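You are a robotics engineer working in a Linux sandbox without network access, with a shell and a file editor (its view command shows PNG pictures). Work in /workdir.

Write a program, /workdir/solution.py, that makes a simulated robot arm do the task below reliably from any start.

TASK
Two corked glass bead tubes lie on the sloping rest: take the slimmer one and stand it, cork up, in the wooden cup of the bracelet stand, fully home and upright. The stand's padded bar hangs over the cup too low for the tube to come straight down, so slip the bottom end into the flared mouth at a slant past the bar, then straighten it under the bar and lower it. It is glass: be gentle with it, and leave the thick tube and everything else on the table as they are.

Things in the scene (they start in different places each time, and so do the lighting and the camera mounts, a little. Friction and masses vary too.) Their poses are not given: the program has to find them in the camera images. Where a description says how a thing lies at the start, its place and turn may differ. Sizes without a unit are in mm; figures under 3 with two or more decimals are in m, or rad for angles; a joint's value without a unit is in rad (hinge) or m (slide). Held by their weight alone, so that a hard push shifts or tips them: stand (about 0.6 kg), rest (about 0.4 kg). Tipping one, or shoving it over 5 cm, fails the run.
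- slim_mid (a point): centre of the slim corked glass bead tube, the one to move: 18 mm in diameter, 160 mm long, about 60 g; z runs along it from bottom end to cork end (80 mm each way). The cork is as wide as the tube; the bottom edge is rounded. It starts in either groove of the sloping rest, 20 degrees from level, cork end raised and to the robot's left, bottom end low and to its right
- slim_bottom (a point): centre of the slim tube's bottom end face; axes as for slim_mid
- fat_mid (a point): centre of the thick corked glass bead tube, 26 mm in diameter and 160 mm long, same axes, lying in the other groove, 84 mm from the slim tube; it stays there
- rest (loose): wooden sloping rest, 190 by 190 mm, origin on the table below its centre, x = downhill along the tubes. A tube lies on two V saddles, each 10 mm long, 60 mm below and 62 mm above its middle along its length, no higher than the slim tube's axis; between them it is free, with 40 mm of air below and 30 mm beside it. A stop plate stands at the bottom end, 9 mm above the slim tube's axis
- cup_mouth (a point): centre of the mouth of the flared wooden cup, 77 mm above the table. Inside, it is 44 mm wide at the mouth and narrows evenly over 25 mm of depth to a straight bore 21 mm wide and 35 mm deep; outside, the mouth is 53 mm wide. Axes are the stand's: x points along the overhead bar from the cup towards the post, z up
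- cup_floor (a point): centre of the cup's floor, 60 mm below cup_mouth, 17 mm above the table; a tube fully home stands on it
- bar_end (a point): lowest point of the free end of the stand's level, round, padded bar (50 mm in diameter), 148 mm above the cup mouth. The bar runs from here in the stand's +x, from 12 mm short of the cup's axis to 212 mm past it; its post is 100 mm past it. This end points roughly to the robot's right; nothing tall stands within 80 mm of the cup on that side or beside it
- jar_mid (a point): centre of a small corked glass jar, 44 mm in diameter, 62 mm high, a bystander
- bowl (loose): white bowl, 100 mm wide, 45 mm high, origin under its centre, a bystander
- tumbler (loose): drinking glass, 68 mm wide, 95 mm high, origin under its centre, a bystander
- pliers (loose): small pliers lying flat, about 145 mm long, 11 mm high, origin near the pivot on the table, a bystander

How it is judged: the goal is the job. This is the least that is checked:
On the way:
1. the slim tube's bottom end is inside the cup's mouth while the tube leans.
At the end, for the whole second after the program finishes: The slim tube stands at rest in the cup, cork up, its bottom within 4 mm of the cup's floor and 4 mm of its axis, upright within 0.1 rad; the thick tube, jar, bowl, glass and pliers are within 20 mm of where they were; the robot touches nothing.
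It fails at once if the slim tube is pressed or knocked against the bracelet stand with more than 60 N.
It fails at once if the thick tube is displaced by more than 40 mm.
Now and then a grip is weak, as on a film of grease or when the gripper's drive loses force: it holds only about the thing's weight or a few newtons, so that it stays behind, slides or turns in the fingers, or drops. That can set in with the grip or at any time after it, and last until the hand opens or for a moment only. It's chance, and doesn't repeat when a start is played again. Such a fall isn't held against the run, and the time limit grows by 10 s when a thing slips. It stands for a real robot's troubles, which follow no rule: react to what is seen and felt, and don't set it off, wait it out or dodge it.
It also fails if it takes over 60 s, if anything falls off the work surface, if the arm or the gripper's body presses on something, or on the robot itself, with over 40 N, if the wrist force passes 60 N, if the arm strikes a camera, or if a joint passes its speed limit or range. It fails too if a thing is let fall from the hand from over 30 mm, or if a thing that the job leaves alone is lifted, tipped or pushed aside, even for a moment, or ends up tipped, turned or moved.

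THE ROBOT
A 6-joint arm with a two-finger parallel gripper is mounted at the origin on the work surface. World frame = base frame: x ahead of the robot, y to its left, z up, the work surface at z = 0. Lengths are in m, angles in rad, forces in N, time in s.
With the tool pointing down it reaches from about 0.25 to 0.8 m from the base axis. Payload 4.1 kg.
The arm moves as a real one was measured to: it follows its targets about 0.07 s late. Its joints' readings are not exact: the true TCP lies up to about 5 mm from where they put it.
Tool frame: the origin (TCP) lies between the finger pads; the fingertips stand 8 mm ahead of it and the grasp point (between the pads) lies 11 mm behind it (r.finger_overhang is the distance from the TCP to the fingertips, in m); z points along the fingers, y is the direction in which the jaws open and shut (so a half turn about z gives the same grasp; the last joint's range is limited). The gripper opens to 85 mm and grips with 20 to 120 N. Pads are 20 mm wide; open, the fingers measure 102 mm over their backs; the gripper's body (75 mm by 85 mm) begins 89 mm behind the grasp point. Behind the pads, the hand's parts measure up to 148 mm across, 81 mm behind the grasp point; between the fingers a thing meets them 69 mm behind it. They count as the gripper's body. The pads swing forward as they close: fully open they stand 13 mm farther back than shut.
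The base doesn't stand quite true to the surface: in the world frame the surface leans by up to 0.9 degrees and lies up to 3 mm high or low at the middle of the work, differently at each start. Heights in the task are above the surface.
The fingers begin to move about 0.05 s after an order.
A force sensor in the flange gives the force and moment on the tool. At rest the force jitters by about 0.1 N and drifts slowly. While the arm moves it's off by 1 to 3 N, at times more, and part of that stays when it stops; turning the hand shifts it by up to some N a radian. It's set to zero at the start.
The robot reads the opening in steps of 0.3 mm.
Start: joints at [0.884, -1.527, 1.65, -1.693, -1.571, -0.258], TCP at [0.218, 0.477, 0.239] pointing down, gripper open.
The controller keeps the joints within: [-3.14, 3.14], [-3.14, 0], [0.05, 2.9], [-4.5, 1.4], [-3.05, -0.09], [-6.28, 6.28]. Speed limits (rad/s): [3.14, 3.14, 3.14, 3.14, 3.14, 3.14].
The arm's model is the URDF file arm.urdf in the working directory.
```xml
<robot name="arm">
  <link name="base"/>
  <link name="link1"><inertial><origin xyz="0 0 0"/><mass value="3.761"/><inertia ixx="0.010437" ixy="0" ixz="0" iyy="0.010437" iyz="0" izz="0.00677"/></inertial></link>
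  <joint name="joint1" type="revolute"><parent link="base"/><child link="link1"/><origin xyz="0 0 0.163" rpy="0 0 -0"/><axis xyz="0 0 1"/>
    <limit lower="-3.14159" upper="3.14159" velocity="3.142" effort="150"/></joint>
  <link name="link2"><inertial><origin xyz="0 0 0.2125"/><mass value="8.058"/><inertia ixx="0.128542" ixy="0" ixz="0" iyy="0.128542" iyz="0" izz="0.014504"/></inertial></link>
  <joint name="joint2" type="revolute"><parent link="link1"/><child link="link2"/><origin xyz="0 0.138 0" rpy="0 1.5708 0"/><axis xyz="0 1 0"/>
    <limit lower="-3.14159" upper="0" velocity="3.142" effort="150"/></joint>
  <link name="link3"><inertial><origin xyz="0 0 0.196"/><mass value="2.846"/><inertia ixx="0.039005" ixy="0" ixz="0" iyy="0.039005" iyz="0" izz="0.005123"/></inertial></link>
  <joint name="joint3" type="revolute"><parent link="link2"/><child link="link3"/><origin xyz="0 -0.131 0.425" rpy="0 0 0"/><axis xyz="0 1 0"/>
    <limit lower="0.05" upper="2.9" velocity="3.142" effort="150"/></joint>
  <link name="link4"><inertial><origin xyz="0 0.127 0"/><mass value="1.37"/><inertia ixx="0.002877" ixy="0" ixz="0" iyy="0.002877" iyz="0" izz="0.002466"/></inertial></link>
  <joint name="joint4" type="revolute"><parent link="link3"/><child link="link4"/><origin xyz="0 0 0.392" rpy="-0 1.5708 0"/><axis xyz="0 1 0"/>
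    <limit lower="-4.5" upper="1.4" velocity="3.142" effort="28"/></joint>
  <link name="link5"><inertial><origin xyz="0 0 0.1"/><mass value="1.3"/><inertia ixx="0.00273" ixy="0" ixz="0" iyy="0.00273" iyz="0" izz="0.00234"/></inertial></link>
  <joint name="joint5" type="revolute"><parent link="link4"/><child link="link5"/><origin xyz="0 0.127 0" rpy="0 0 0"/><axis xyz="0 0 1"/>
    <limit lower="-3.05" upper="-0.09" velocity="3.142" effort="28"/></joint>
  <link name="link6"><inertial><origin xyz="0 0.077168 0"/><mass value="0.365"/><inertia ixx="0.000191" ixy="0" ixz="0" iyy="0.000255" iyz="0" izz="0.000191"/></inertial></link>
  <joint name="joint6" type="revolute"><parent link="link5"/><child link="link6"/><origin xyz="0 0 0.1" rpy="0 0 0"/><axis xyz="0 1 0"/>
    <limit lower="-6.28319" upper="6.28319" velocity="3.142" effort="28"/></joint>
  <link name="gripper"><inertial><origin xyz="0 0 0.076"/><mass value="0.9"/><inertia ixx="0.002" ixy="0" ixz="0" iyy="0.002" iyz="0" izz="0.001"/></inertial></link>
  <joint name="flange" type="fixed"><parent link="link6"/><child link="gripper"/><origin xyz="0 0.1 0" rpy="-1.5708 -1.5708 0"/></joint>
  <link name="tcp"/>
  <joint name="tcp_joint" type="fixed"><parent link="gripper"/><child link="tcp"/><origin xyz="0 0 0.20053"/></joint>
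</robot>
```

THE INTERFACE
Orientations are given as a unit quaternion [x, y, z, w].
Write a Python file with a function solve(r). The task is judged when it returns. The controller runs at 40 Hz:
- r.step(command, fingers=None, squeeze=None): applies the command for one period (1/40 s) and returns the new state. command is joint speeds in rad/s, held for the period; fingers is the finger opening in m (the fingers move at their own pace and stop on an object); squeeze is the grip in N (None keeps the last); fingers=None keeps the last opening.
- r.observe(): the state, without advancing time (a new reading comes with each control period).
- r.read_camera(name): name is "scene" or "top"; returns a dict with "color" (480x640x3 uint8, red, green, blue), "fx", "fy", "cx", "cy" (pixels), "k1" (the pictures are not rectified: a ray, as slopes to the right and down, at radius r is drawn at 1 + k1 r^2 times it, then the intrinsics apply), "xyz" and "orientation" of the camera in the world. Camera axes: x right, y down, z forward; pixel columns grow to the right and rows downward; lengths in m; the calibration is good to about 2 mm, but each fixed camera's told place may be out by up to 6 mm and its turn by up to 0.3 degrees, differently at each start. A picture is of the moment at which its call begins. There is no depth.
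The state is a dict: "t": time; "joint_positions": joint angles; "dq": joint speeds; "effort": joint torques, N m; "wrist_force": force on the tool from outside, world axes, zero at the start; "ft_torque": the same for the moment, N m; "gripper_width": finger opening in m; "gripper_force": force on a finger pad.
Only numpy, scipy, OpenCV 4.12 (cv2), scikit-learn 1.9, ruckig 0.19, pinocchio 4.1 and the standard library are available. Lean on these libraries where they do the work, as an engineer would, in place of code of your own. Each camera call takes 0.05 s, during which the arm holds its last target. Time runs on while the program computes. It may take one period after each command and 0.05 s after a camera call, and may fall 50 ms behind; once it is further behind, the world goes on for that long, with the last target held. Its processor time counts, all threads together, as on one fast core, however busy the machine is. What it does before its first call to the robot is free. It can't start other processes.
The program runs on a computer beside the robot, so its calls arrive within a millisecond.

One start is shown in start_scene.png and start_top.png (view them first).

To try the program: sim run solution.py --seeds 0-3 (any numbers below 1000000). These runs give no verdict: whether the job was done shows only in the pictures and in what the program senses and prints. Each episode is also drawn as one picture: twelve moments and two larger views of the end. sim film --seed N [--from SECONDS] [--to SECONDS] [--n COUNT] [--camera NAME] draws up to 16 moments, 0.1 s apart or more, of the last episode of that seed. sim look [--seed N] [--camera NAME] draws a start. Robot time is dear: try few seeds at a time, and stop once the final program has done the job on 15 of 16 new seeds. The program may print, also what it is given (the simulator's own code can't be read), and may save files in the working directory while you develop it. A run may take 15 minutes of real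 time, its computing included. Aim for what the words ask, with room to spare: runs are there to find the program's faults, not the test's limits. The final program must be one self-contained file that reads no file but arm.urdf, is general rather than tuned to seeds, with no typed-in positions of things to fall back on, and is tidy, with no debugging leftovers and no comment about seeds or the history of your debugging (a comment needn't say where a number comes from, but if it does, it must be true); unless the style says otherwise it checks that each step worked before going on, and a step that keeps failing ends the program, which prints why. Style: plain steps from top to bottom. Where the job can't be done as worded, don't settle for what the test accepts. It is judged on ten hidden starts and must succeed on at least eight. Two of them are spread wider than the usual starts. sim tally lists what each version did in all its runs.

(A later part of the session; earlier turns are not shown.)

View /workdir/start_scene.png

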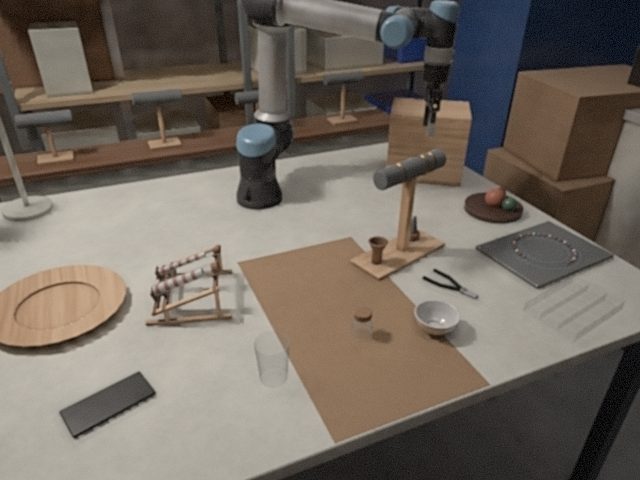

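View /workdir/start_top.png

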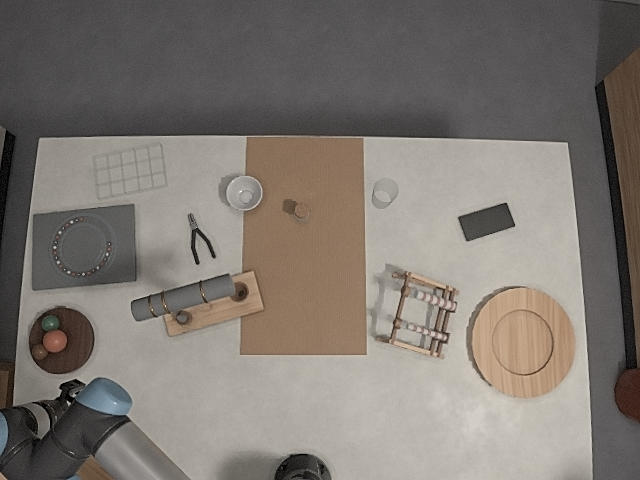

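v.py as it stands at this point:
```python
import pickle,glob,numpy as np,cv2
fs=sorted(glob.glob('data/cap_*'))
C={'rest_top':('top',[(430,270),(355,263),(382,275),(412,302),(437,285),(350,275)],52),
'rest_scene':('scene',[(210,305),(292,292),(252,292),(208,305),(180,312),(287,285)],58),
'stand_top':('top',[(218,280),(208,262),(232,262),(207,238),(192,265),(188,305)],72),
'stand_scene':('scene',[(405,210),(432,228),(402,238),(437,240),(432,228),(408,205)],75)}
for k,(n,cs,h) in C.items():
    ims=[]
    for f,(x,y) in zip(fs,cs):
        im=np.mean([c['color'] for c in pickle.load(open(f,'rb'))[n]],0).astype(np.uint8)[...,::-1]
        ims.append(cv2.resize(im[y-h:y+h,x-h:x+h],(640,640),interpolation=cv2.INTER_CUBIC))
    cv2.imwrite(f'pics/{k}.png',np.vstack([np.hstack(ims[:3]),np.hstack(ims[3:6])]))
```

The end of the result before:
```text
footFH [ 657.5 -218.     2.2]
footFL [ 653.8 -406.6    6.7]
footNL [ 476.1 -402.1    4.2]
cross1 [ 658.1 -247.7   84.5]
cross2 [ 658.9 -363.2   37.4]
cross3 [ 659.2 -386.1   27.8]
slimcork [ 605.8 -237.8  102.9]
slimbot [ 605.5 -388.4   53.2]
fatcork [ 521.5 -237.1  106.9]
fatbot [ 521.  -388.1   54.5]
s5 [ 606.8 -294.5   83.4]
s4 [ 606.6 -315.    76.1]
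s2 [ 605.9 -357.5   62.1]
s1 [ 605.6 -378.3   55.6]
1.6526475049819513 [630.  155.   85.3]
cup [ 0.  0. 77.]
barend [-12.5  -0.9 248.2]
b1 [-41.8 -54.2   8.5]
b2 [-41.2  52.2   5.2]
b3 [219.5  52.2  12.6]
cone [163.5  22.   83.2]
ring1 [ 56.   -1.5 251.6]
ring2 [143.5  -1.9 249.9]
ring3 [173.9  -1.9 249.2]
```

```bash
cd /workdir; cat > vis.py <<'E'
import cv2
import numpy as np
from scipy.spatial import ConvexHull
from scipy.spatial.transform import Rotation

MM = 1e-3
X, Y, Z = np.eye(3)


# ---------------------------------------------------------------- geometry

def unit(v):
    return v / np.linalg.norm(v, axis=-1, keepdims=True)


def pose(xyz=(0, 0, 0), turn=(0, 0, 0)):
    """4x4 transform from a position and a rotation vector."""
    T = np.eye(4)
    T[:3, :3] = cv2.Rodrigues(np.array(turn, float))[0]
    T[:3, 3] = xyz
    return T


def frame(origin, z, y):
    """4x4 transform with the given z axis and its y axis as near to y as can be."""
    z = unit(z)
    x = unit(np.cross(y, z))
    T = np.eye(4)
    T[:3] = np.column_stack([x, np.cross(z, x), z, origin])
    return T


def apply(T, points):
    return np.asarray(points) @ T[:3, :3].T + T[:3, 3]


# ---------------------------------------------------------------- shape models

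def box(centre, size, T=np.eye(4)):
    """Corners of a box given in mm."""
    signs = np.array(list(np.ndindex(2, 2, 2))) - 0.5
    return apply(T, (signs * size + centre) * MM)


def circle(z, radius, sides=24):
    a = np.arange(sides) * 2 * np.pi / sides
    return np.column_stack([radius * np.cos(a), radius * np.sin(a), np.full(sides, z)]) * MM


def cone(z0, r0, z1, r1, T=np.eye(4)):
    """Corners of a cylinder or cut cone along z, given in mm."""
    return apply(T, np.vstack([circle(z0, r0), circle(z1, r1)]))


class Shape:
    """A thing made of convex solids, as sample points along its edges.

    rings are colour borders round a cylinder: (pose, z, radius, pale), where
    pale is +1 or -1 if the paler colour lies towards +z or -z, and 0 if unknown.
    """

    def __init__(self, solids, rings=(), spacing=5 * MM):
        self.planes, rows = [], []
        for corners in solids:
            hull = ConvexHull(corners)
            self.planes.append(np.unique(hull.equations.round(7), axis=0))
            for i, j in {(i, j) for i, near in enumerate(hull.neighbors) for j in near if i < j}:
                n1, n2 = hull.equations[[i, j], :3]
                if n1 @ n2 > 0.9999:
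                    continue
                a, b = corners[np.intersect1d(hull.simplices[i], hull.simplices[j])]
                count = max(1, round(np.linalg.norm(b - a) / spacing))
                for f in (np.arange(count) + 0.5) / count:
                    rows.append([*(a + f * (b - a)), *unit(b - a), *n1, *n2, n1 @ n2 < 0.6, 0])
        for T, z, radius, pale in rings:
            for p in circle(z, radius, max(12, round(2 * np.pi * radius * MM / spacing))):
                out = T[:3, :3] @ unit(p * [1, 1, 0])
                rows.append([*apply(T, p), *np.cross(T[:3, 2], out), *out, *out, 1, pale])
        self.rows = np.array(rows)

    def hides(self, T, eye, points):
        """Which of the points this shape, placed at T, hides from the eye."""
        back = np.linalg.inv(T)
        start = apply(back, points)
        ray = apply(back, eye) - start
        hidden = np.zeros(len(points), bool)
        for planes in self.planes:
            outside = start @ planes[:, :3].T + planes[:, 3] + 0.4 * MM
            rate = ray @ planes[:, :3].T + 1e-12
            enters = np.where(rate < 0, -outside / rate, 0).max(1)
            leaves = np.where(rate > 0, -outside / rate, 1).min(1)
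            hidden |= np.maximum(enters, 0) < leaves
        return hidden

    def edges(self, T, eye, screens=()):
        """Points, tangents (in the shape's frame) and polarities of the edges seen from the eye."""
        rows = self.rows
        sight = unit(apply(np.linalg.inv(T), eye) - rows[:, :3])
        face1, face2 = (rows[:, 6:9] * sight).sum(1), (rows[:, 9:12] * sight).sum(1)
        rows = rows[(face1 * face2 < 0) | ((rows[:, 12] > 0) & (np.minimum(face1, face2) > 0.3))]
        for shape, place in [(self, T), *screens]:
            rows = rows[~shape.hides(place, eye, apply(T, rows[:, :3]))]
        return rows[:, :3], rows[:, 3:6], rows[:, 13]


def tube_parts(radius, T=np.eye(4), d=(-69,22,8,66,0.7)):
    """Solids and rings of a bead tube: glass, cork, and the dark bands among the white beads."""
    solids = [cone(-80, radius - d[4], d[3], radius - d[4], T), cone(d[3], radius, 80, radius, T)]
    rings = [(T, d[0] + d[1] * k + d[2]/2 * side, radius - d[4], side) for k in range(5) for side in (-1, 1)]
    return solids, rings

RD=dict(z=78,x=0,fy=89,fw=12,fh=8,cd=18,cw=10,ch=10,c3=84,rd=20,rh=10,rw=10,l1=-64,l2=50,fat=4,s0=-69,sp=22,sw=8,ck=66,gl=.7,fl=190,cl=188)
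def groove(side,d=RD):
    return pose([d['x']*MM, side * 42 * MM, d['z'] * MM], -np.radians(70) * Y)

def rest_shape(side,d=RD):
    slope = groove(0,d)
    solids=[box([-d['cd'],0,s],[d['ch'],d['cl'],d['cw']],slope) for s in (62,-60,-d['c3'])]
    for y in (-d['fy'],d['fy']):
        solids+=[box([0,y,d['fh']/2],[d['fl'],d['fw'],d['fh']]),box([-d['rd'],y,-10],[d['rh'],d['rw'],156],slope),
          box([d['l1'],y,42],[10,10,70]),box([d['l2'],y,21],[10,10,28])]
    rings=[]
    for radius,T in ((9,groove(side,d)),(13,groove(-side,d)@pose(d['fat']*MM*X))):
        s,g=tube_parts(radius,T,[d[k] for k in('s0','sp','sw','ck','gl')]);solids+=s;rings+=g
    return Shape(solids,rings)
SD=dict(bx=89,bl=260,bw=106,bh=10,pw=24,pd=24,cr=15,cz=52)
def stand_shape(d=SD):
    return Shape([box([d['bx'],0,d['bh']/2],[d['bl'],d['bw'],d['bh']]),box([100,0,120],[d['pw'],d['pd'],220]),
      cone(d['bh'],d['cr'],d['cz'],d['cr']),cone(d['cz'],d['cr'],77,26.5),cone(-12,25,212,25,pose(250*MM*Z,np.pi/2*Y))])


# ---------------------------------------------------------------- vision

class View:
    """A calibrated picture and its gradients in brightness, redness and yellowness."""

    def __init__(self, shots):
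        shot = shots[0]
        self.eye = np.array(shot["xyz"])
        self.axes = Rotation.from_quat(shot["orientation"]).as_matrix()
        self.focal = np.array([shot["fx"], shot["fy"]])
        self.centre = np.array([shot["cx"], shot["cy"]])
        self.k1 = shot["k1"]
        rgb = sum(s["color"].astype(np.float32) for s in shots) / len(shots)
        mix = np.float32([[1 / 3, 1 / 3, 1 / 3], [2, -2, 0], [0, 1.5, -1.5]])
        self.image = cv2.GaussianBlur(cv2.transform(cv2.log(rgb + 30), mix), (0, 0), 0.6)
        self.du = cv2.Sobel(self.image, -1, 1, 0, scale=1 / 8)
        self.dv = cv2.Sobel(self.image, -1, 0, 1, scale=1 / 8)

    def project(self, points):
        local = (points - self.eye) @ self.axes
        slope = local[..., :2] / local[..., 2:]
        return slope * (1 + self.k1 * (slope ** 2).sum(-1, keepdims=True)) * self.focal + self.centre

    def draw(self, points, tangents):
        """Pixels and unit normals of edge samples."""
        pixels = self.project(points)
        along = unit(self.project(points + MM * tangents) - pixels)
        return pixels, along[..., ::-1] * [1, -1]

    def contrast(self, pixels, normals, pale):
        """Edge strength across the normals at a 2-D array of pixels."""
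        at, normals = pixels.astype(np.float32), normals.astype(np.float32)
        change = (cv2.remap(self.du, at, None, cv2.INTER_LINEAR) * normals[..., :1]
                  + cv2.remap(self.dv, at, None, cv2.INTER_LINEAR) * normals[..., 1:])
        signed = pale * 0.7 * (change[..., 0] - change[..., 1])
        return np.where(pale == 0, np.sqrt(np.einsum("...i,...i", change, change)), signed)

    def nearest_edges(self, pixels, normals, pale, reach):
        """Distance along each normal to the likeliest edge within reach, and a weight for it."""
        steps = np.arange(-np.ceil(reach) - 1, np.ceil(reach) + 1.1, 0.5)
        c = self.contrast(pixels[:, None] + steps[:, None] * normals[:, None], normals[:, None], pale[:, None])
        c = cv2.GaussianBlur(c, (3, 1), 0)
        peak = (c[:, 1:-1] >= c[:, :-2]) & (c[:, 1:-1] > c[:, 2:])
        merit = peak * saturate(c[:, 1:-1]) * np.exp(-0.5 * (steps[1:-1] / reach) ** 2)
        i, k = np.arange(len(c)), merit.argmax(1)
        before, top, after = c[i, k], c[i, k + 1], c[i, k + 2]
        fine = 0.25 * (after - before) / np.maximum(2 * top - before - after, 1e-9)
        found = merit[i, k] > 0
        return found * (steps[k + 1] + fine), found * saturate(top) ** 2


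def saturate(contrast):
    return contrast / (np.abs(contrast) + 0.04)


def scan(view, shape, T, offsets, screens=(), samples=150):
    """How well the shape matches the picture at T moved by each of the offsets."""
    points, tangents, pale = shape.edges(T, view.eye, screens)
    if len(points) < 10:
        return np.zeros(len(offsets))
    pick = np.linspace(0, len(points) - 1, min(samples, len(points))).astype(int)
    points, tangents = apply(T, points[pick]), tangents[pick] @ T[:3, :3].T
    normals = view.draw(points, tangents)[1]
    pixels = view.project(points + offsets[:, None])
    across = saturate(view.contrast(pixels, normals, pale[pick]))
    along = saturate(view.contrast(pixels, normals[:, ::-1] * [1, -1], 0))
    return (across - 0.5 * along).mean(1)


def grid(*ranges):
    return np.stack(np.meshgrid(*ranges, indexing="ij"), -1).reshape(-1, len(ranges))


def fit(shape, sightings, start, mean, spread, reaches=(3, 2, 2, 1.5, 1, 1, 1)):
    """Refine parameters until the shape's edges lie on those in the pictures.

    Each sighting is (view, place, screens), where place(parameters) is the shape's
    pose as that view sees it. mean and spread give the parameters' prior.
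    """
    p = np.array(start, float)
    seen = [shape.edges(place(p), view.eye, screens) for view, place, screens in sightings]
    for reach in reaches:
        H, g = np.diag(1 / spread ** 2), (mean - p) / spread ** 2
        for (view, place, _), (points, tangents, pale) in zip(sightings, seen):
            if len(points) < 10:
                continue
            T = place(p)
            pixels, normals = view.draw(apply(T, points), tangents @ T[:3, :3].T)
            miss, weight = view.nearest_edges(pixels, normals, pale, reach)
            weight = weight / (1 + (2 * miss / reach) ** 2)
            moved = np.array([view.project(apply(place(p + d), points)) for d in 1e-5 * np.eye(len(p))])
            J = ((moved - pixels) * normals).sum(-1) / 1e-5
            H, g = H + (J * weight) @ J.T, g + J @ (weight * miss)
        p += np.linalg.solve(H, g)
    scores = [scan(view, shape, place(p), np.zeros((1, 3)), screens, 1000)[0] for view, place, screens in sightings]
    return p, np.array(scores)


def candidates(view, shape, places, count, step=7 * MM):
    """The best distinct matches of the shape, each of the places being tried all over the work area."""
    offsets = grid(np.arange(-0.33, 0.33, step), np.arange(-0.55, 0.55, step), [0.0])
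    found = []
    for T in places:
        T = pose(0.53 * X) @ T
        scores = scan(view, shape, T, offsets, samples=70)
        found += [(scores[i], pose(offsets[i]) @ T) for i in np.argsort(-scores)[:3]]
    nearby = grid(*2 * [np.arange(-9, 10, 1.5) * MM], [0.0])
    polished = []
    for _, T in sorted(found, key=lambda f: -f[0])[:6 * count]:
        scores = scan(view, shape, T, nearby)
        polished.append((scores.max(), pose(nearby[scores.argmax()]) @ T))
    return [T for _, T in sorted(polished, key=lambda f: -f[0])[:count]]


def settle(views, shape, T, screens=()):
    """Fit a thing standing on the table near T. Returns its pose, each camera's offset there, and the scores."""
    def place(k):
        return lambda p: pose(p[6 + 3 * k:9 + 3 * k]) @ T @ pose(p[:3], p[3:6])

    start = np.zeros(12)
    for k, view in enumerate(views):
        offsets = grid(*2 * [np.arange(-20, 21, 2) * MM]) @ view.axes[:, :2].T
        start[6 + 3 * k:9 + 3 * k] = offsets[scan(view, shape, T, offsets, screens).argmax()]
    spread = np.array([0.05, 0.05, 0.003, 0.008, 0.008, 0.2] + 6 * [0.004])
    p, scores = fit(shape, [(view, place(k), screens) for k, view in enumerate(views)], start, np.zeros(12), spread)
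    return T @ pose(p[:3], p[3:6]), p[6:].reshape(2, 3), scores
E
cat > dbg.py <<'E'
import numpy as np,cv2
def overlay(view,img,items,h,size=480):
    P=[]
    for sh,T,sc in items:
        p,t,pl=sh.edges(T,view.eye,sc);P.append(view.project(p@T[:3,:3].T+T[:3,3]))
    P=np.vstack(P);c=(P.min(0)+P.max(0))/2 if len(P) else view.project(T[:3,3]);s=size/(2*h)
    M=np.array([[s,0,size/2-s*c[0]],[0,s,size/2-s*c[1]]])
    im=cv2.warpAffine(np.ascontiguousarray(img[...,::-1]),M,(size,size),flags=cv2.INTER_CUBIC)
    for u in P: cv2.circle(im,tuple(int(round(x)) for x in (u-c)*s+size/2),1,(0,255,0),-1)
    return im
def sheet(ims,name,w=4):
    ims=ims+[ims[0]*0]*(-len(ims)%w)
    cv2.imwrite(f'pics/{name}.png',np.vstack([np.hstack(ims[i:i+w]) for i in range(0,len(ims),w)]))
E
cat > t1.py <<'E'
from vis import *
from dbg import *
import pickle,glob,time
cv2.setNumThreads(1)
np.set_printoptions(precision=3,suppress=True,linewidth=200)
R={s:rest_shape(s) for s in(-1,1)};S=stand_shape()
A=[];B=[];res=[]
for f in sorted(glob.glob('data/cap_*')):
    d=pickle.load(open(f,'rb'));t=time.time()
    V=[View(d[n][:4]) for n in('top','scene')]
    c=candidates(V[0],R[1],[pose(turn=Z*np.radians(a-90)) for a in range(-66,67,6)],3)
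    o=[(*settle(V,R[s],T),s) for T in c for s in R];print([x[2] for x in o])
    r=max(o,key=lambda x:x[2].sum())
    c=candidates(V[0],S,[pose(turn=Z*np.radians(a+90)) for a in range(-66,67,6)],3)
    o=[settle(V,S,T) for T in c];print([x[2] for x in o]);s=max(o,key=lambda x:x[2].sum())
    print(time.time()-t)
    for x in r,s: print('  ',x[0][:3,3],x[0][:3,2],np.degrees(np.arctan2(x[0][1,0],x[0][0,0])),x[1].ravel()*1000)
    res.append((f,r,s))
    for k,n in enumerate(('top','scene')):
        A.append(overlay(V[k],d[n][0]['color'],[(R[r[3]],pose(r[1][k])@r[0],())],56))
        B.append(overlay(V[k],d[n][0]['color'],[(S,pose(s[1][k])@s[0],())],76))
sheet(A,'a');sheet(B,'b');pickle.dump(res,open('res.pkl','wb'))
E
OMP_NUM_THREADS=1 python3 t1.py
```

View /workdir/pics/a.png

View /workdir/pics/b.png

```text
[array([0.349, 0.371]), array([0.461, 0.412]), array([0.363, 0.356]), array([0.461, 0.412]), array([0.316, 0.282]), array([0.384, 0.362])]
[array([0.591, 0.544]), array([0.591, 0.544]), array([0.591, 0.545])]
6.507959604263306
   [ 0.566 -0.31  -0.001] [-0.011 -0.005  1.   ] -90.73057394434677 [-1.527 -1.727 -1.79   1.538  1.732 -0.662]
   [ 0.553  0.162 -0.001] [-0.013 -0.004  1.   ] 111.6677533246786 [-3.55   1.168 -0.905  3.57  -1.174 -0.218]
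[array([0.391, 0.38 ]), array([0.459, 0.407]), array([0.392, 0.381]), array([0.461, 0.407]), array([0.392, 0.38 ]), array([0.461, 0.407])]
[array([0.617, 0.515]), array([0.617, 0.514]), array([0.617, 0.514])]
6.830304384231567
   [ 0.589 -0.126  0.001] [-0.    -0.008  1.   ] -101.03179231969983 [-0.892 -1.536 -3.22   0.892  1.554  5.421]
   [0.63  0.157 0.003] [ 0.006 -0.006  1.   ] 95.10365031478686 [ 0.469 -1.651  0.437 -0.496  1.655  4.165]
[array([0.356, 0.405]), array([0.431, 0.436]), array([0.359, 0.405]), array([0.431, 0.436]), array([0.31 , 0.337]), array([0.378, 0.35 ])]
[array([0.518, 0.514]), array([0.518, 0.513]), array([0.517, 0.513])]
6.7754716873168945
   [ 0.54  -0.19  -0.001] [ 0.003 -0.005  1.   ] -90.6011480885745 [-0.64   2.597 -3.888  0.645 -2.621  1.505]
   [0.612 0.094 0.   ] [-0.005 -0.001  1.   ] 96.2092057608978 [ 1.502  0.011 -2.426 -1.505 -0.013  3.226]
[array([0.383, 0.341]), array([0.382, 0.349]), array([0.368, 0.342]), array([0.378, 0.346]), array([0.434, 0.404]), array([0.362, 0.398])]
[array([0.499, 0.494]), array([0.498, 0.495]), array([0.494, 0.492])]
6.639876842498779
   [ 0.504 -0.276  0.002] [-0.003 -0.004  1.   ] -90.89353225012447 [ 7.209  2.56  -1.92  -7.228 -2.555  6.354]
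   [0.683 0.2   0.003] [ 0.004 -0.006  1.   ] 118.77958239693284 [ 1.005  0.993  1.767 -1.035 -1.004  4.071]
[array([0.446, 0.412]), array([0.36 , 0.414]), array([0.445, 0.41 ]), array([0.36 , 0.413]), array([0.337, 0.327]), array([0.328, 0.362])]
[array([0.493, 0.539]), array([0.494, 0.534]), array([0.493, 0.54 ])]
6.64933180809021
   [ 0.519 -0.343 -0.001] [0.007 0.001 1.   ] -95.15218225043385 [-2.036  4.935 -1.554  2.05  -4.982 -0.912]
   [ 0.64   0.222 -0.002] [0.006 0.001 1.   ] 124.06812140673576 [ 1.33   1.836  1.336 -1.355 -1.857 -4.054]
[array([0.314, 0.305]), array([0.408, 0.383]), array([0.312, 0.305]), array([0.408, 0.384]), array([0.316, 0.31 ]), array([0.413, 0.324])]
[array([0.574, 0.539]), array([0.574, 0.539]), array([0.574, 0.533])]
6.66248345375061
   [ 0.565 -0.108  0.003] [ 0.    -0.006  1.   ] -52.48807929310043 [ 3.521  0.508 -2.616 -3.557 -0.5    8.752]
   [0.532 0.208 0.007] [ 0.006 -0.01   1.   ] 123.90797456282478 [ 0.437  1.425  0.489 -0.46  -1.454 11.167]
```

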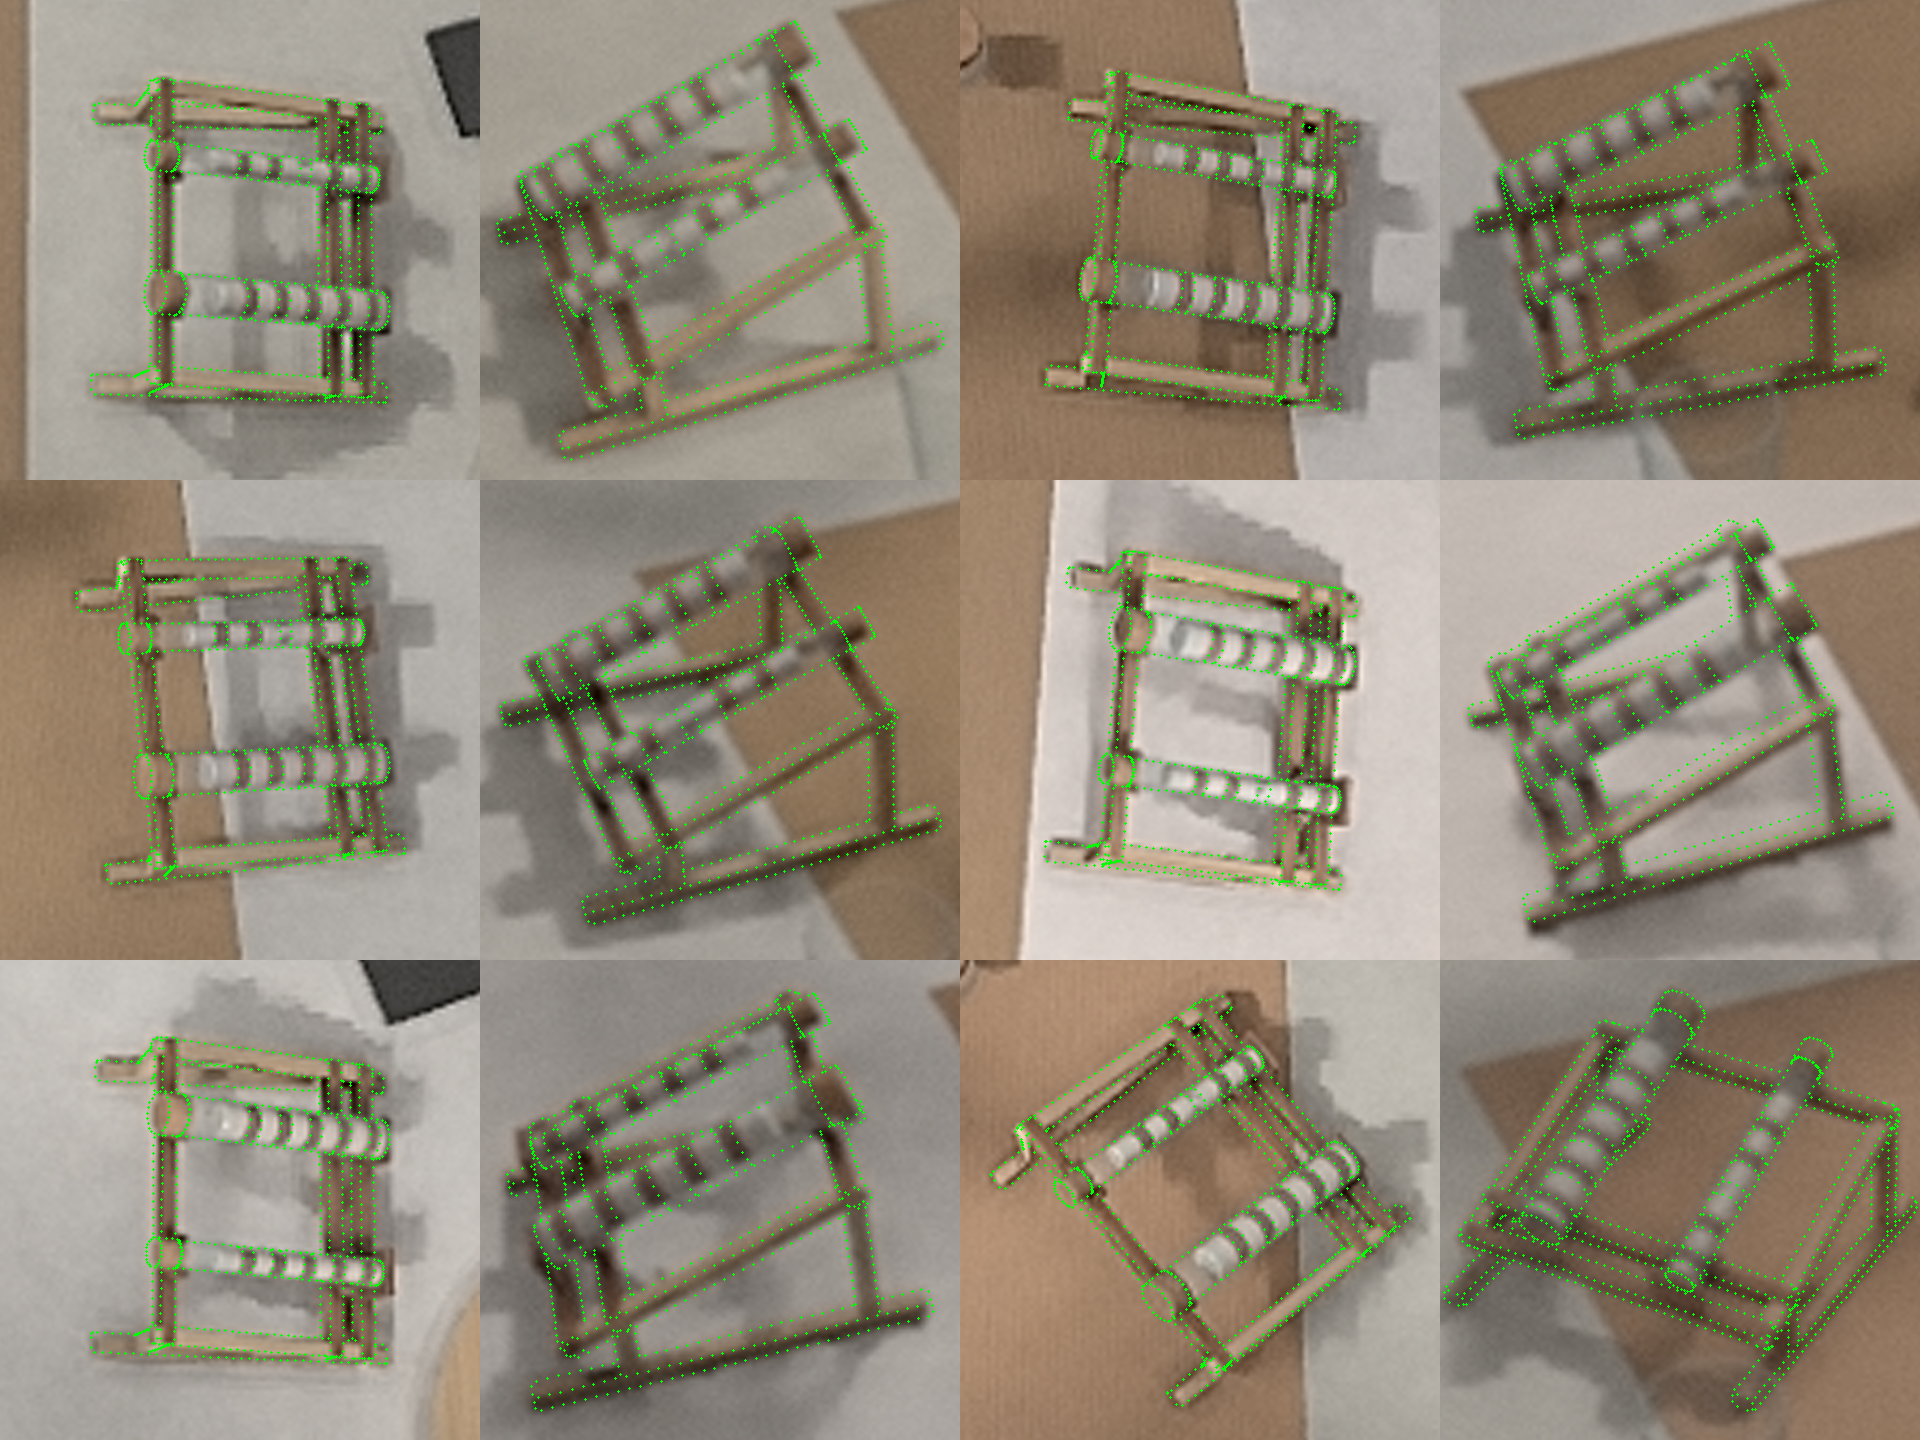

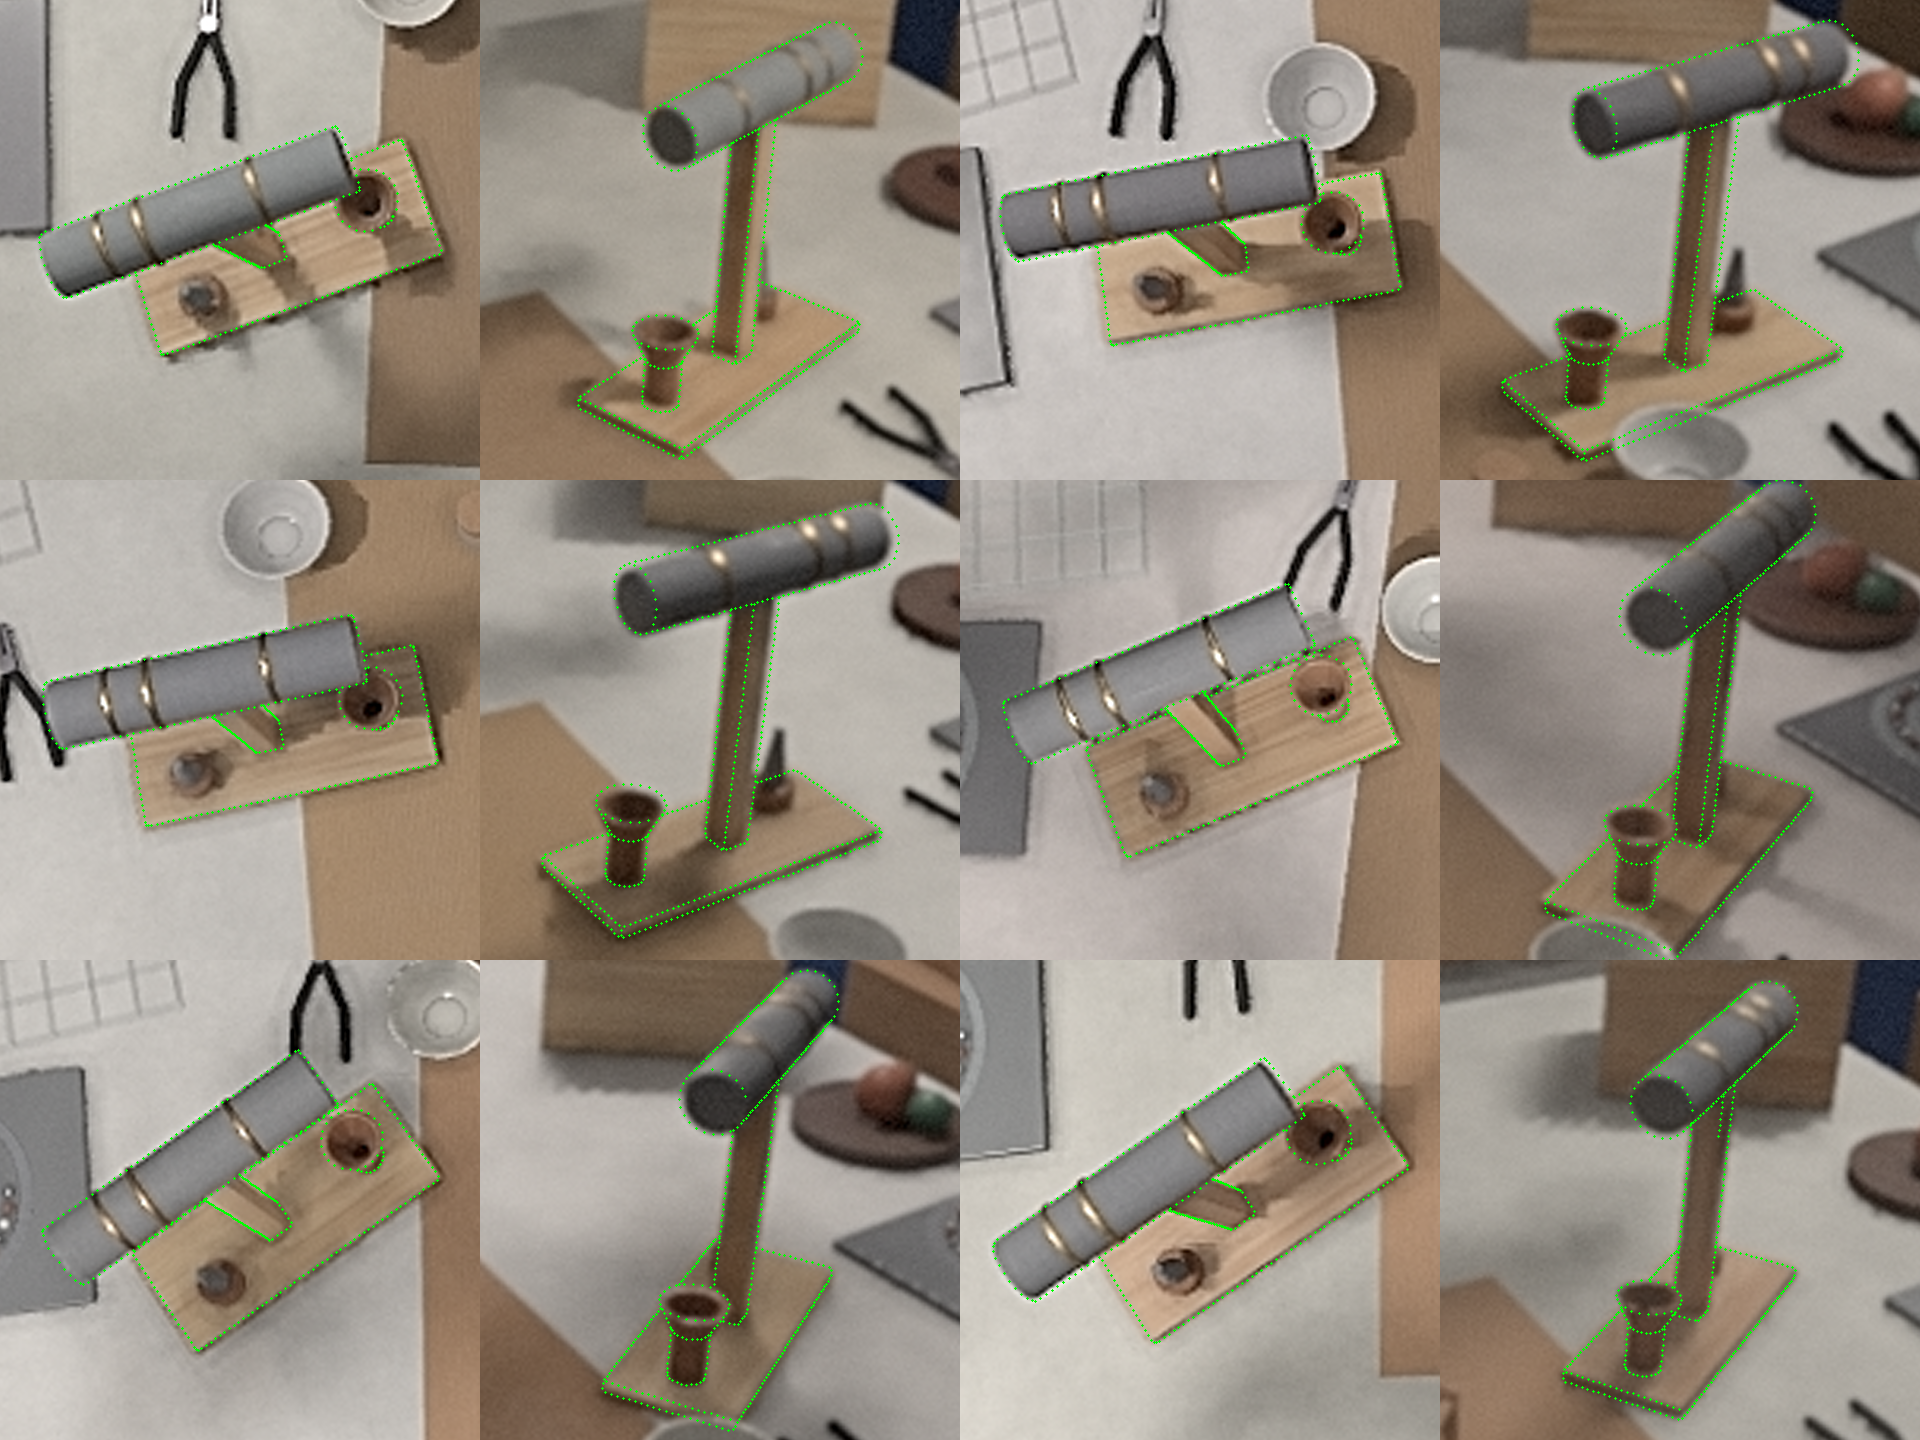

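```bash
cd /workdir; python3 - <<'E'
s=open('vis.py').read()
s=s.replace("SD=dict(bx=89,bl=260,bw=106,bh=10,pw=24,pd=24,cr=15,cz=52)","SD=dict(bx=89,bl=260,bw=106,bh=10,pw=22,pd=24,cr=15,cz=52,px=100,b0=-12,b1=212,br=25,mr=26.5,mz=77,bz=250,cx=0,cy=0,ir=22)")
a=s.index("    return Shape([box([d['bx']");b=s.index("# ---------------------------------------------------------------- vision")
s=s[:a]+"""    C=pose([d['cx']*MM,d['cy']*MM,0])
    return Shape([box([d['bx'],0,d['bh']/2],[d['bl'],d['bw'],d['bh']]),box([d['px'],0,120+d['bh']-10],[d['pw'],d['pd'],220]),
      cone(d['bh'],d['cr'],d['cz']+8,d['cr'],C),cone(d['cz'],d['cr']-2,d['mz'],d['mr'],C),cone(d['b0'],d['br'],d['b1'],d['br'],pose(d['bz']*MM*Z,np.pi/2*Y))])

"""+s[b:]
a=s.index("def candidates")
s=s[:a]+'''def candidates(view, shape, places, count, step=6 * MM):
    """The best matches of the shape in the top view, each of the places being slid all over the work area."""
    xs, ys = np.arange(0.15, 0.9, step), np.arange(-0.6, 0.6, step)
    margin, bins, layer = 45, 8, 20 * MM
    wide = [np.arange(-margin, len(v) + margin) * step + v[0] for v in (xs, ys)]

    @functools.cache
    def response(direction, pale):
        angle = np.pi * direction / bins
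        normal = np.float32([np.cos(angle), np.sin(angle)])
        across = saturate(strength(view.du * normal[0] + view.dv * normal[1], pale))
        along = saturate(strength(view.du * normal[1] - view.dv * normal[0], 0))
        return cv2.GaussianBlur(np.float32(across - 0.7 * along), (0, 0), 1.0)

    @functools.cache
    def level(height):
        return view.project(grid(*wide, [height * layer])).reshape(len(wide[0]), -1, 2).astype(np.float32)

    @functools.cache
    def plan(direction, pale, height):
        return cv2.remap(response(direction, pale), level(height), None, cv2.INTER_LINEAR)

    found = []
    for T in places:
        middle = pose(xs.mean() * X) @ T
        points, tangents, pale = shape.edges(middle, view.eye)
        normals = view.draw(apply(middle, points), tangents @ T[:3, :3].T)[1]
        directions = np.round(np.arctan2(normals[:, 1], normals[:, 0]) * bins / np.pi) + bins * (pale < 0)
        directions %= np.where(pale == 0, bins, 2 * bins)
        cells = np.round(apply(T, points) / [step, step, layer]).astype(int) + [margin, margin, 0]
        total = np.zeros((len(xs), len(ys)), np.float32)
        for (i, j, k), direction, signed in zip(cells.tolist(), directions.tolist(), np.abs(pale).tolist()):
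            total += plan(direction, signed, k)[i:i + len(xs), j:j + len(ys)]
        total *= (total >= cv2.dilate(total, np.ones((3, 3)))) / len(points)
        for i, j in zip(*np.unravel_index(np.argpartition(-total, 4, axis=None)[:4], total.shape)):
            found.append((total[i, j], pose([xs[i], ys[j], 0]) @ T))
    nearby = grid(*2 * [np.arange(-6, 7, 2) * MM], [0.0])
    polished = []
    for _, T in sorted(found, key=lambda f: -f[0])[:4 * count]:
        for turn in np.radians([-1.5, 0, 1.5]):
            turned = pose(T[:3, 3], turn * Z) @ pose(-T[:3, 3]) @ T
            scores = scan(view, shape, turned, nearby, samples=300)
            polished.append((scores.max(), pose(nearby[scores.argmax()]) @ turned))
    return [T for _, T in sorted(polished, key=lambda f: -f[0])[:count]]


def settle(views, shape, T, screens=()):
    """Fit a thing standing on the table near T. Returns its pose, each camera's offset there, and the scores."""
    def place(k):
        return lambda p: pose(p[6 + 3 * k:9 + 3 * k]) @ T @ pose(p[:3], p[3:6])

    start = np.zeros(12)
    offsets = grid(*2 * [np.arange(-25, 26, 2.5) * MM]) @ views[1].axes[:, :2].T
    start[9:] = offsets[scan(views[1], shape, T, offsets, screens, 300).argmax()]
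    spread = np.array([0.05, 0.05, 0.0025, 0.008, 0.008, 0.2] + 6 * [0.004])
    p, scores = fit(shape, [(view, place(k), screens) for k, view in enumerate(views)], start, np.zeros(12), spread)
    return T @ pose(p[:3], p[3:6]), p[6:].reshape(2, 3), scores
'''
s=s.replace("import cv2\n","import functools\n\nimport cv2\n",1)
s=s.replace('''        signed = pale * 0.7 * (change[..., 0] - change[..., 1])
        return np.where(pale == 0, np.sqrt(np.einsum("...i,...i", change, change)), signed)
''','''        return strength(change, pale)
''')
s=s.replace('''def saturate(''','''def strength(change, pale):
    """Size of a colour change; where the paler side is known, its size in that sense."""
    signed = pale * 0.7 * (change[..., 0] - change[..., 1])
    return np.where(pale == 0, np.sqrt(np.einsum("...i,...i", change, change)), signed)


def saturate(''')
open('vis.py','w').write(s)
E
cat > cal.py <<'E'
from vis import *
import pickle,sys
cv2.setNumThreads(1)
res=pickle.load(open('res.pkl','rb'));w=int(sys.argv[1])
VV=[[View(pickle.load(open(f,'rb'))[n]) for n in('top','scene')] for f,_,_ in res]
D=dict(RD if w==1 else SD);F=[list(x[w]) for x in res]
def mk(D): return {s:rest_shape(s,D) for s in(-1,1)} if w==1 else {0:stand_shape(D)}
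key=lambda f:f[3] if w==1 else 0
def sc(D):
    S=mk(D);return np.mean([scan(V[k],S[key(f)],pose(f[1][k])@f[0],np.zeros((1,3)),(),5000) for V,f in zip(VV,F) for k in(0,1)])
for it,st in enumerate((1,1,.5,.5)):
    for k in D:
        ds=np.arange(-2,3)*st;v=[sc({**D,k:D[k]+x}) for x in ds];c=np.polyfit(ds,v,2)
        if k not in('fl','bl0'): D[k]=round(float(D[k]+np.clip(-c[1]/2/c[0] if c[0]<0 else 0,-st*1.5,st*1.5)),1)
    S=mk(D)
    for V,f in zip(VV,F): f[:3]=settle(V,S[key(f)],pose(f[1][0]*[1,1,0]-f[0][2,3]*Z)@f[0])
    print(sc(D),D)
E
export OMP_NUM_THREADS=1; python3 t1.py; python3 cal.py 1 & python3 cal.py 2; wait
```

```text
[array([0.354, 0.368]), array([0.463, 0.41 ]), array([0.36 , 0.371]), array([0.462, 0.412]), array([0.362, 0.373]), array([0.46 , 0.411])]
[array([0.587, 0.556]), array([0.586, 0.556]), array([0.588, 0.556])]
1.3845951557159424
   [ 0.566 -0.31  -0.001] [-0.011 -0.005  1.   ] -90.70583740788837 [-1.566 -1.721 -1.784  1.589  1.736 -0.966]
   [ 0.553  0.162 -0.001] [-0.014 -0.003  1.   ] 111.56215661237658 [-3.382  1.503 -1.298  3.439 -1.489 -0.413]
[array([0.393, 0.381]), array([0.46 , 0.407]), array([0.392, 0.379]), array([0.46 , 0.407]), array([0.387, 0.375]), array([0.459, 0.405])]
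[array([0.619, 0.536]), array([0.619, 0.537]), array([0.62 , 0.538])]
1.3909051418304443
   [ 0.589 -0.126  0.001] [-0.001 -0.008  1.   ] -100.94851448111807 [-0.613 -1.466 -2.92   0.618  1.481  5.292]
   [0.63  0.157 0.002] [ 0.004 -0.006  1.   ] 95.2302613661194 [ 0.529 -1.292  1.745 -0.556  1.295  4.057]
[array([0.36 , 0.405]), array([0.429, 0.435]), array([0.356, 0.405]), array([0.43 , 0.435]), array([0.356, 0.404]), array([0.429, 0.435])]
[array([0.518, 0.532]), array([0.515, 0.56 ]), array([0.517, 0.533])]
1.3701262474060059
   [ 0.54  -0.19  -0.001] [ 0.003 -0.005  1.   ] -90.58540455437097 [-0.592  2.59  -3.883  0.603 -2.613  1.039]
   [0.615 0.092 0.001] [-0.002 -0.011  1.   ] 96.96968529683011 [-1.551  2.176  0.102  1.558 -2.187  3.374]
[array([0.437, 0.387]), array([0.395, 0.377]), array([0.394, 0.344]), array([0.379, 0.346]), array([0.437, 0.395]), array([0.378, 0.396])]
[array([0.501, 0.511]), array([0.499, 0.512]), array([0.491, 0.53 ])]
1.3310868740081787
   [ 0.507 -0.276  0.002] [ 0.006 -0.001  1.   ] -91.1775369866406 [ 3.029  2.547 -2.482 -3.045 -2.561  7.294]
   [0.683 0.2   0.003] [0.006 0.002 1.   ] 119.68452624415815 [ 0.812 -0.036  2.869 -0.834  0.025  4.663]
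[array([0.446, 0.42 ]), array([0.364, 0.411]), array([0.446, 0.414]), array([0.358, 0.416]), array([0.433, 0.409]), array([0.35 , 0.419])]
[array([0.486, 0.544]), array([0.49 , 0.555]), array([0.487, 0.543])]
1.355459451675415
   [ 0.52  -0.343 -0.   ] [0.007 0.001 1.   ] -95.19734732954663 [-2.836  5.085 -1.37   2.858 -5.128  0.364]
   [ 0.643  0.219 -0.   ] [ 0.008 -0.004  1.   ] 124.19794197143828 [-3.381  5.119  2.264  3.391 -5.15  -2.422]
[array([0.327, 0.31 ]), array([0.408, 0.381]), array([0.315, 0.31 ]), array([0.409, 0.382]), array([0.31, 0.31]), array([0.409, 0.384])]
[array([0.579, 0.55 ]), array([0.568, 0.554]), array([0.573, 0.557])]
1.4145572185516357
   [ 0.565 -0.108  0.002] [ 0.003 -0.003  1.   ] -52.67075430036 [ 3.665  0.318 -2.892 -3.684 -0.318  9.272]
   [0.532 0.208 0.005] [ 0.006 -0.009  1.   ] 123.83210178310772 [ 0.223  1.636  1.448 -0.248 -1.66  12.426]
0.5517989812921306 {'bx': 88.8, 'bl': 260.8, 'bw': 107.2, 'bh': 10.6, 'pw': 23.1, 'pd': 24.5, 'cr': 14.1, 'cz': 52.0, 'px': 100.4, 'b0': -11.4, 'b1': 210.9, 'br': 24.8, 'mr': 25.5, 'mz': 75.5, 'bz': 250.5, 'cx': -0.1, 'cy': 0.7, 'ir': 22.0}
0.5547125348305159 {'bx': 88.7, 'bl': 261.7, 'bw': 108.7, 'bh': 10.8, 'pw': 22.6, 'pd': 25.1, 'cr': 14.0, 'cz': 50.5, 'px': 100.8, 'b0': -11.0, 'b1': 210.8, 'br': 24.8, 'mr': 25.2, 'mz': 75.0, 'bz': 250.7, 'cx': 0.3, 'cy': 0.8, 'ir': 22.0}
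0.5562599766779764 {'bx': 88.3, 'bl': 261.8, 'bw': 109.5, 'bh': 11.1, 'pw': 21.9, 'pd': 25.8, 'cr': 14.0, 'cz': 50.5, 'px': 101.0, 'b0': -10.7, 'b1': 210.7, 'br': 24.9, 'mr': 25.0, 'mz': 75.0, 'bz': 250.9, 'cx': 0.5, 'cy': 0.3, 'ir': 21.8}
0.5570419387790734 {'bx': 88.1, 'bl': 261.8, 'bw': 110.1, 'bh': 11.2, 'pw': 21.1, 'pd': 26.1, 'cr': 14.2, 'cz': 50.5, 'px': 101.4, 'b0': -10.6, 'b1': 210.9, 'br': 24.9, 'mr': 25.2, 'mz': 75.8, 'bz': 250.9, 'cx': 0.5, 'cy': 0.1, 'ir': 21.8}
0.44852919249475404 {'z': 79.3, 'x': -0.2, 'fy': 90.3, 'fw': 12.0, 'fh': 9.0, 'cd': 18.2, 'cw': 10.0, 'ch': 8.7, 'c3': 84.3, 'rd': 20.0, 'rh': 9.3, 'rw': 9.9, 'l1': -65.3, 'l2': 50.0, 'fat': 4.9, 's0': -67.9, 'sp': 22.1, 'sw': 8.8, 'ck': 64.5, 'gl': 1.6, 'fl': 190, 'cl': 187.8}
0.45169111708274096 {'z': 79.8, 'x': -0.2, 'fy': 90.8, 'fw': 11.4, 'fh': 9.3, 'cd': 18.7, 'cw': 10.3, 'ch': 8.8, 'c3': 84.0, 'rd': 20.3, 'rh': 8.9, 'rw': 9.7, 'l1': -66.0, 'l2': 49.0, 'fat': 5.0, 's0': -67.4, 'sp': 22.1, 'sw': 9.1, 'ck': 63.7, 'gl': 1.7, 'fl': 190, 'cl': 188.5}
0.45213070891549023 {'z': 80.0, 'x': -0.3, 'fy': 90.9, 'fw': 10.9, 'fh': 8.6, 'cd': 19.2, 'cw': 10.0, 'ch': 8.1, 'c3': 84.0, 'rd': 20.6, 'rh': 9.4, 'rw': 9.6, 'l1': -66.8, 'l2': 48.3, 'fat': 4.9, 's0': -67.3, 'sp': 22.0, 'sw': 9.1, 'ck': 63.3, 'gl': 1.9, 'fl': 190, 'cl': 188.6}
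0.4518800654250201 {'z': 80.1, 'x': -0.4, 'fy': 90.9, 'fw': 10.8, 'fh': 8.6, 'cd': 19.0, 'cw': 10.8, 'ch': 8.1, 'c3': 83.6, 'rd': 20.8, 'rh': 9.6, 'rw': 9.5, 'l1': -66.9, 'l2': 48.9, 'fat': 4.9, 's0': -67.0, 'sp': 22.0, 'sw': 9.1, 'ck': 63.6, 'gl': 1.9, 'fl': 190, 'cl': 188.9}
```

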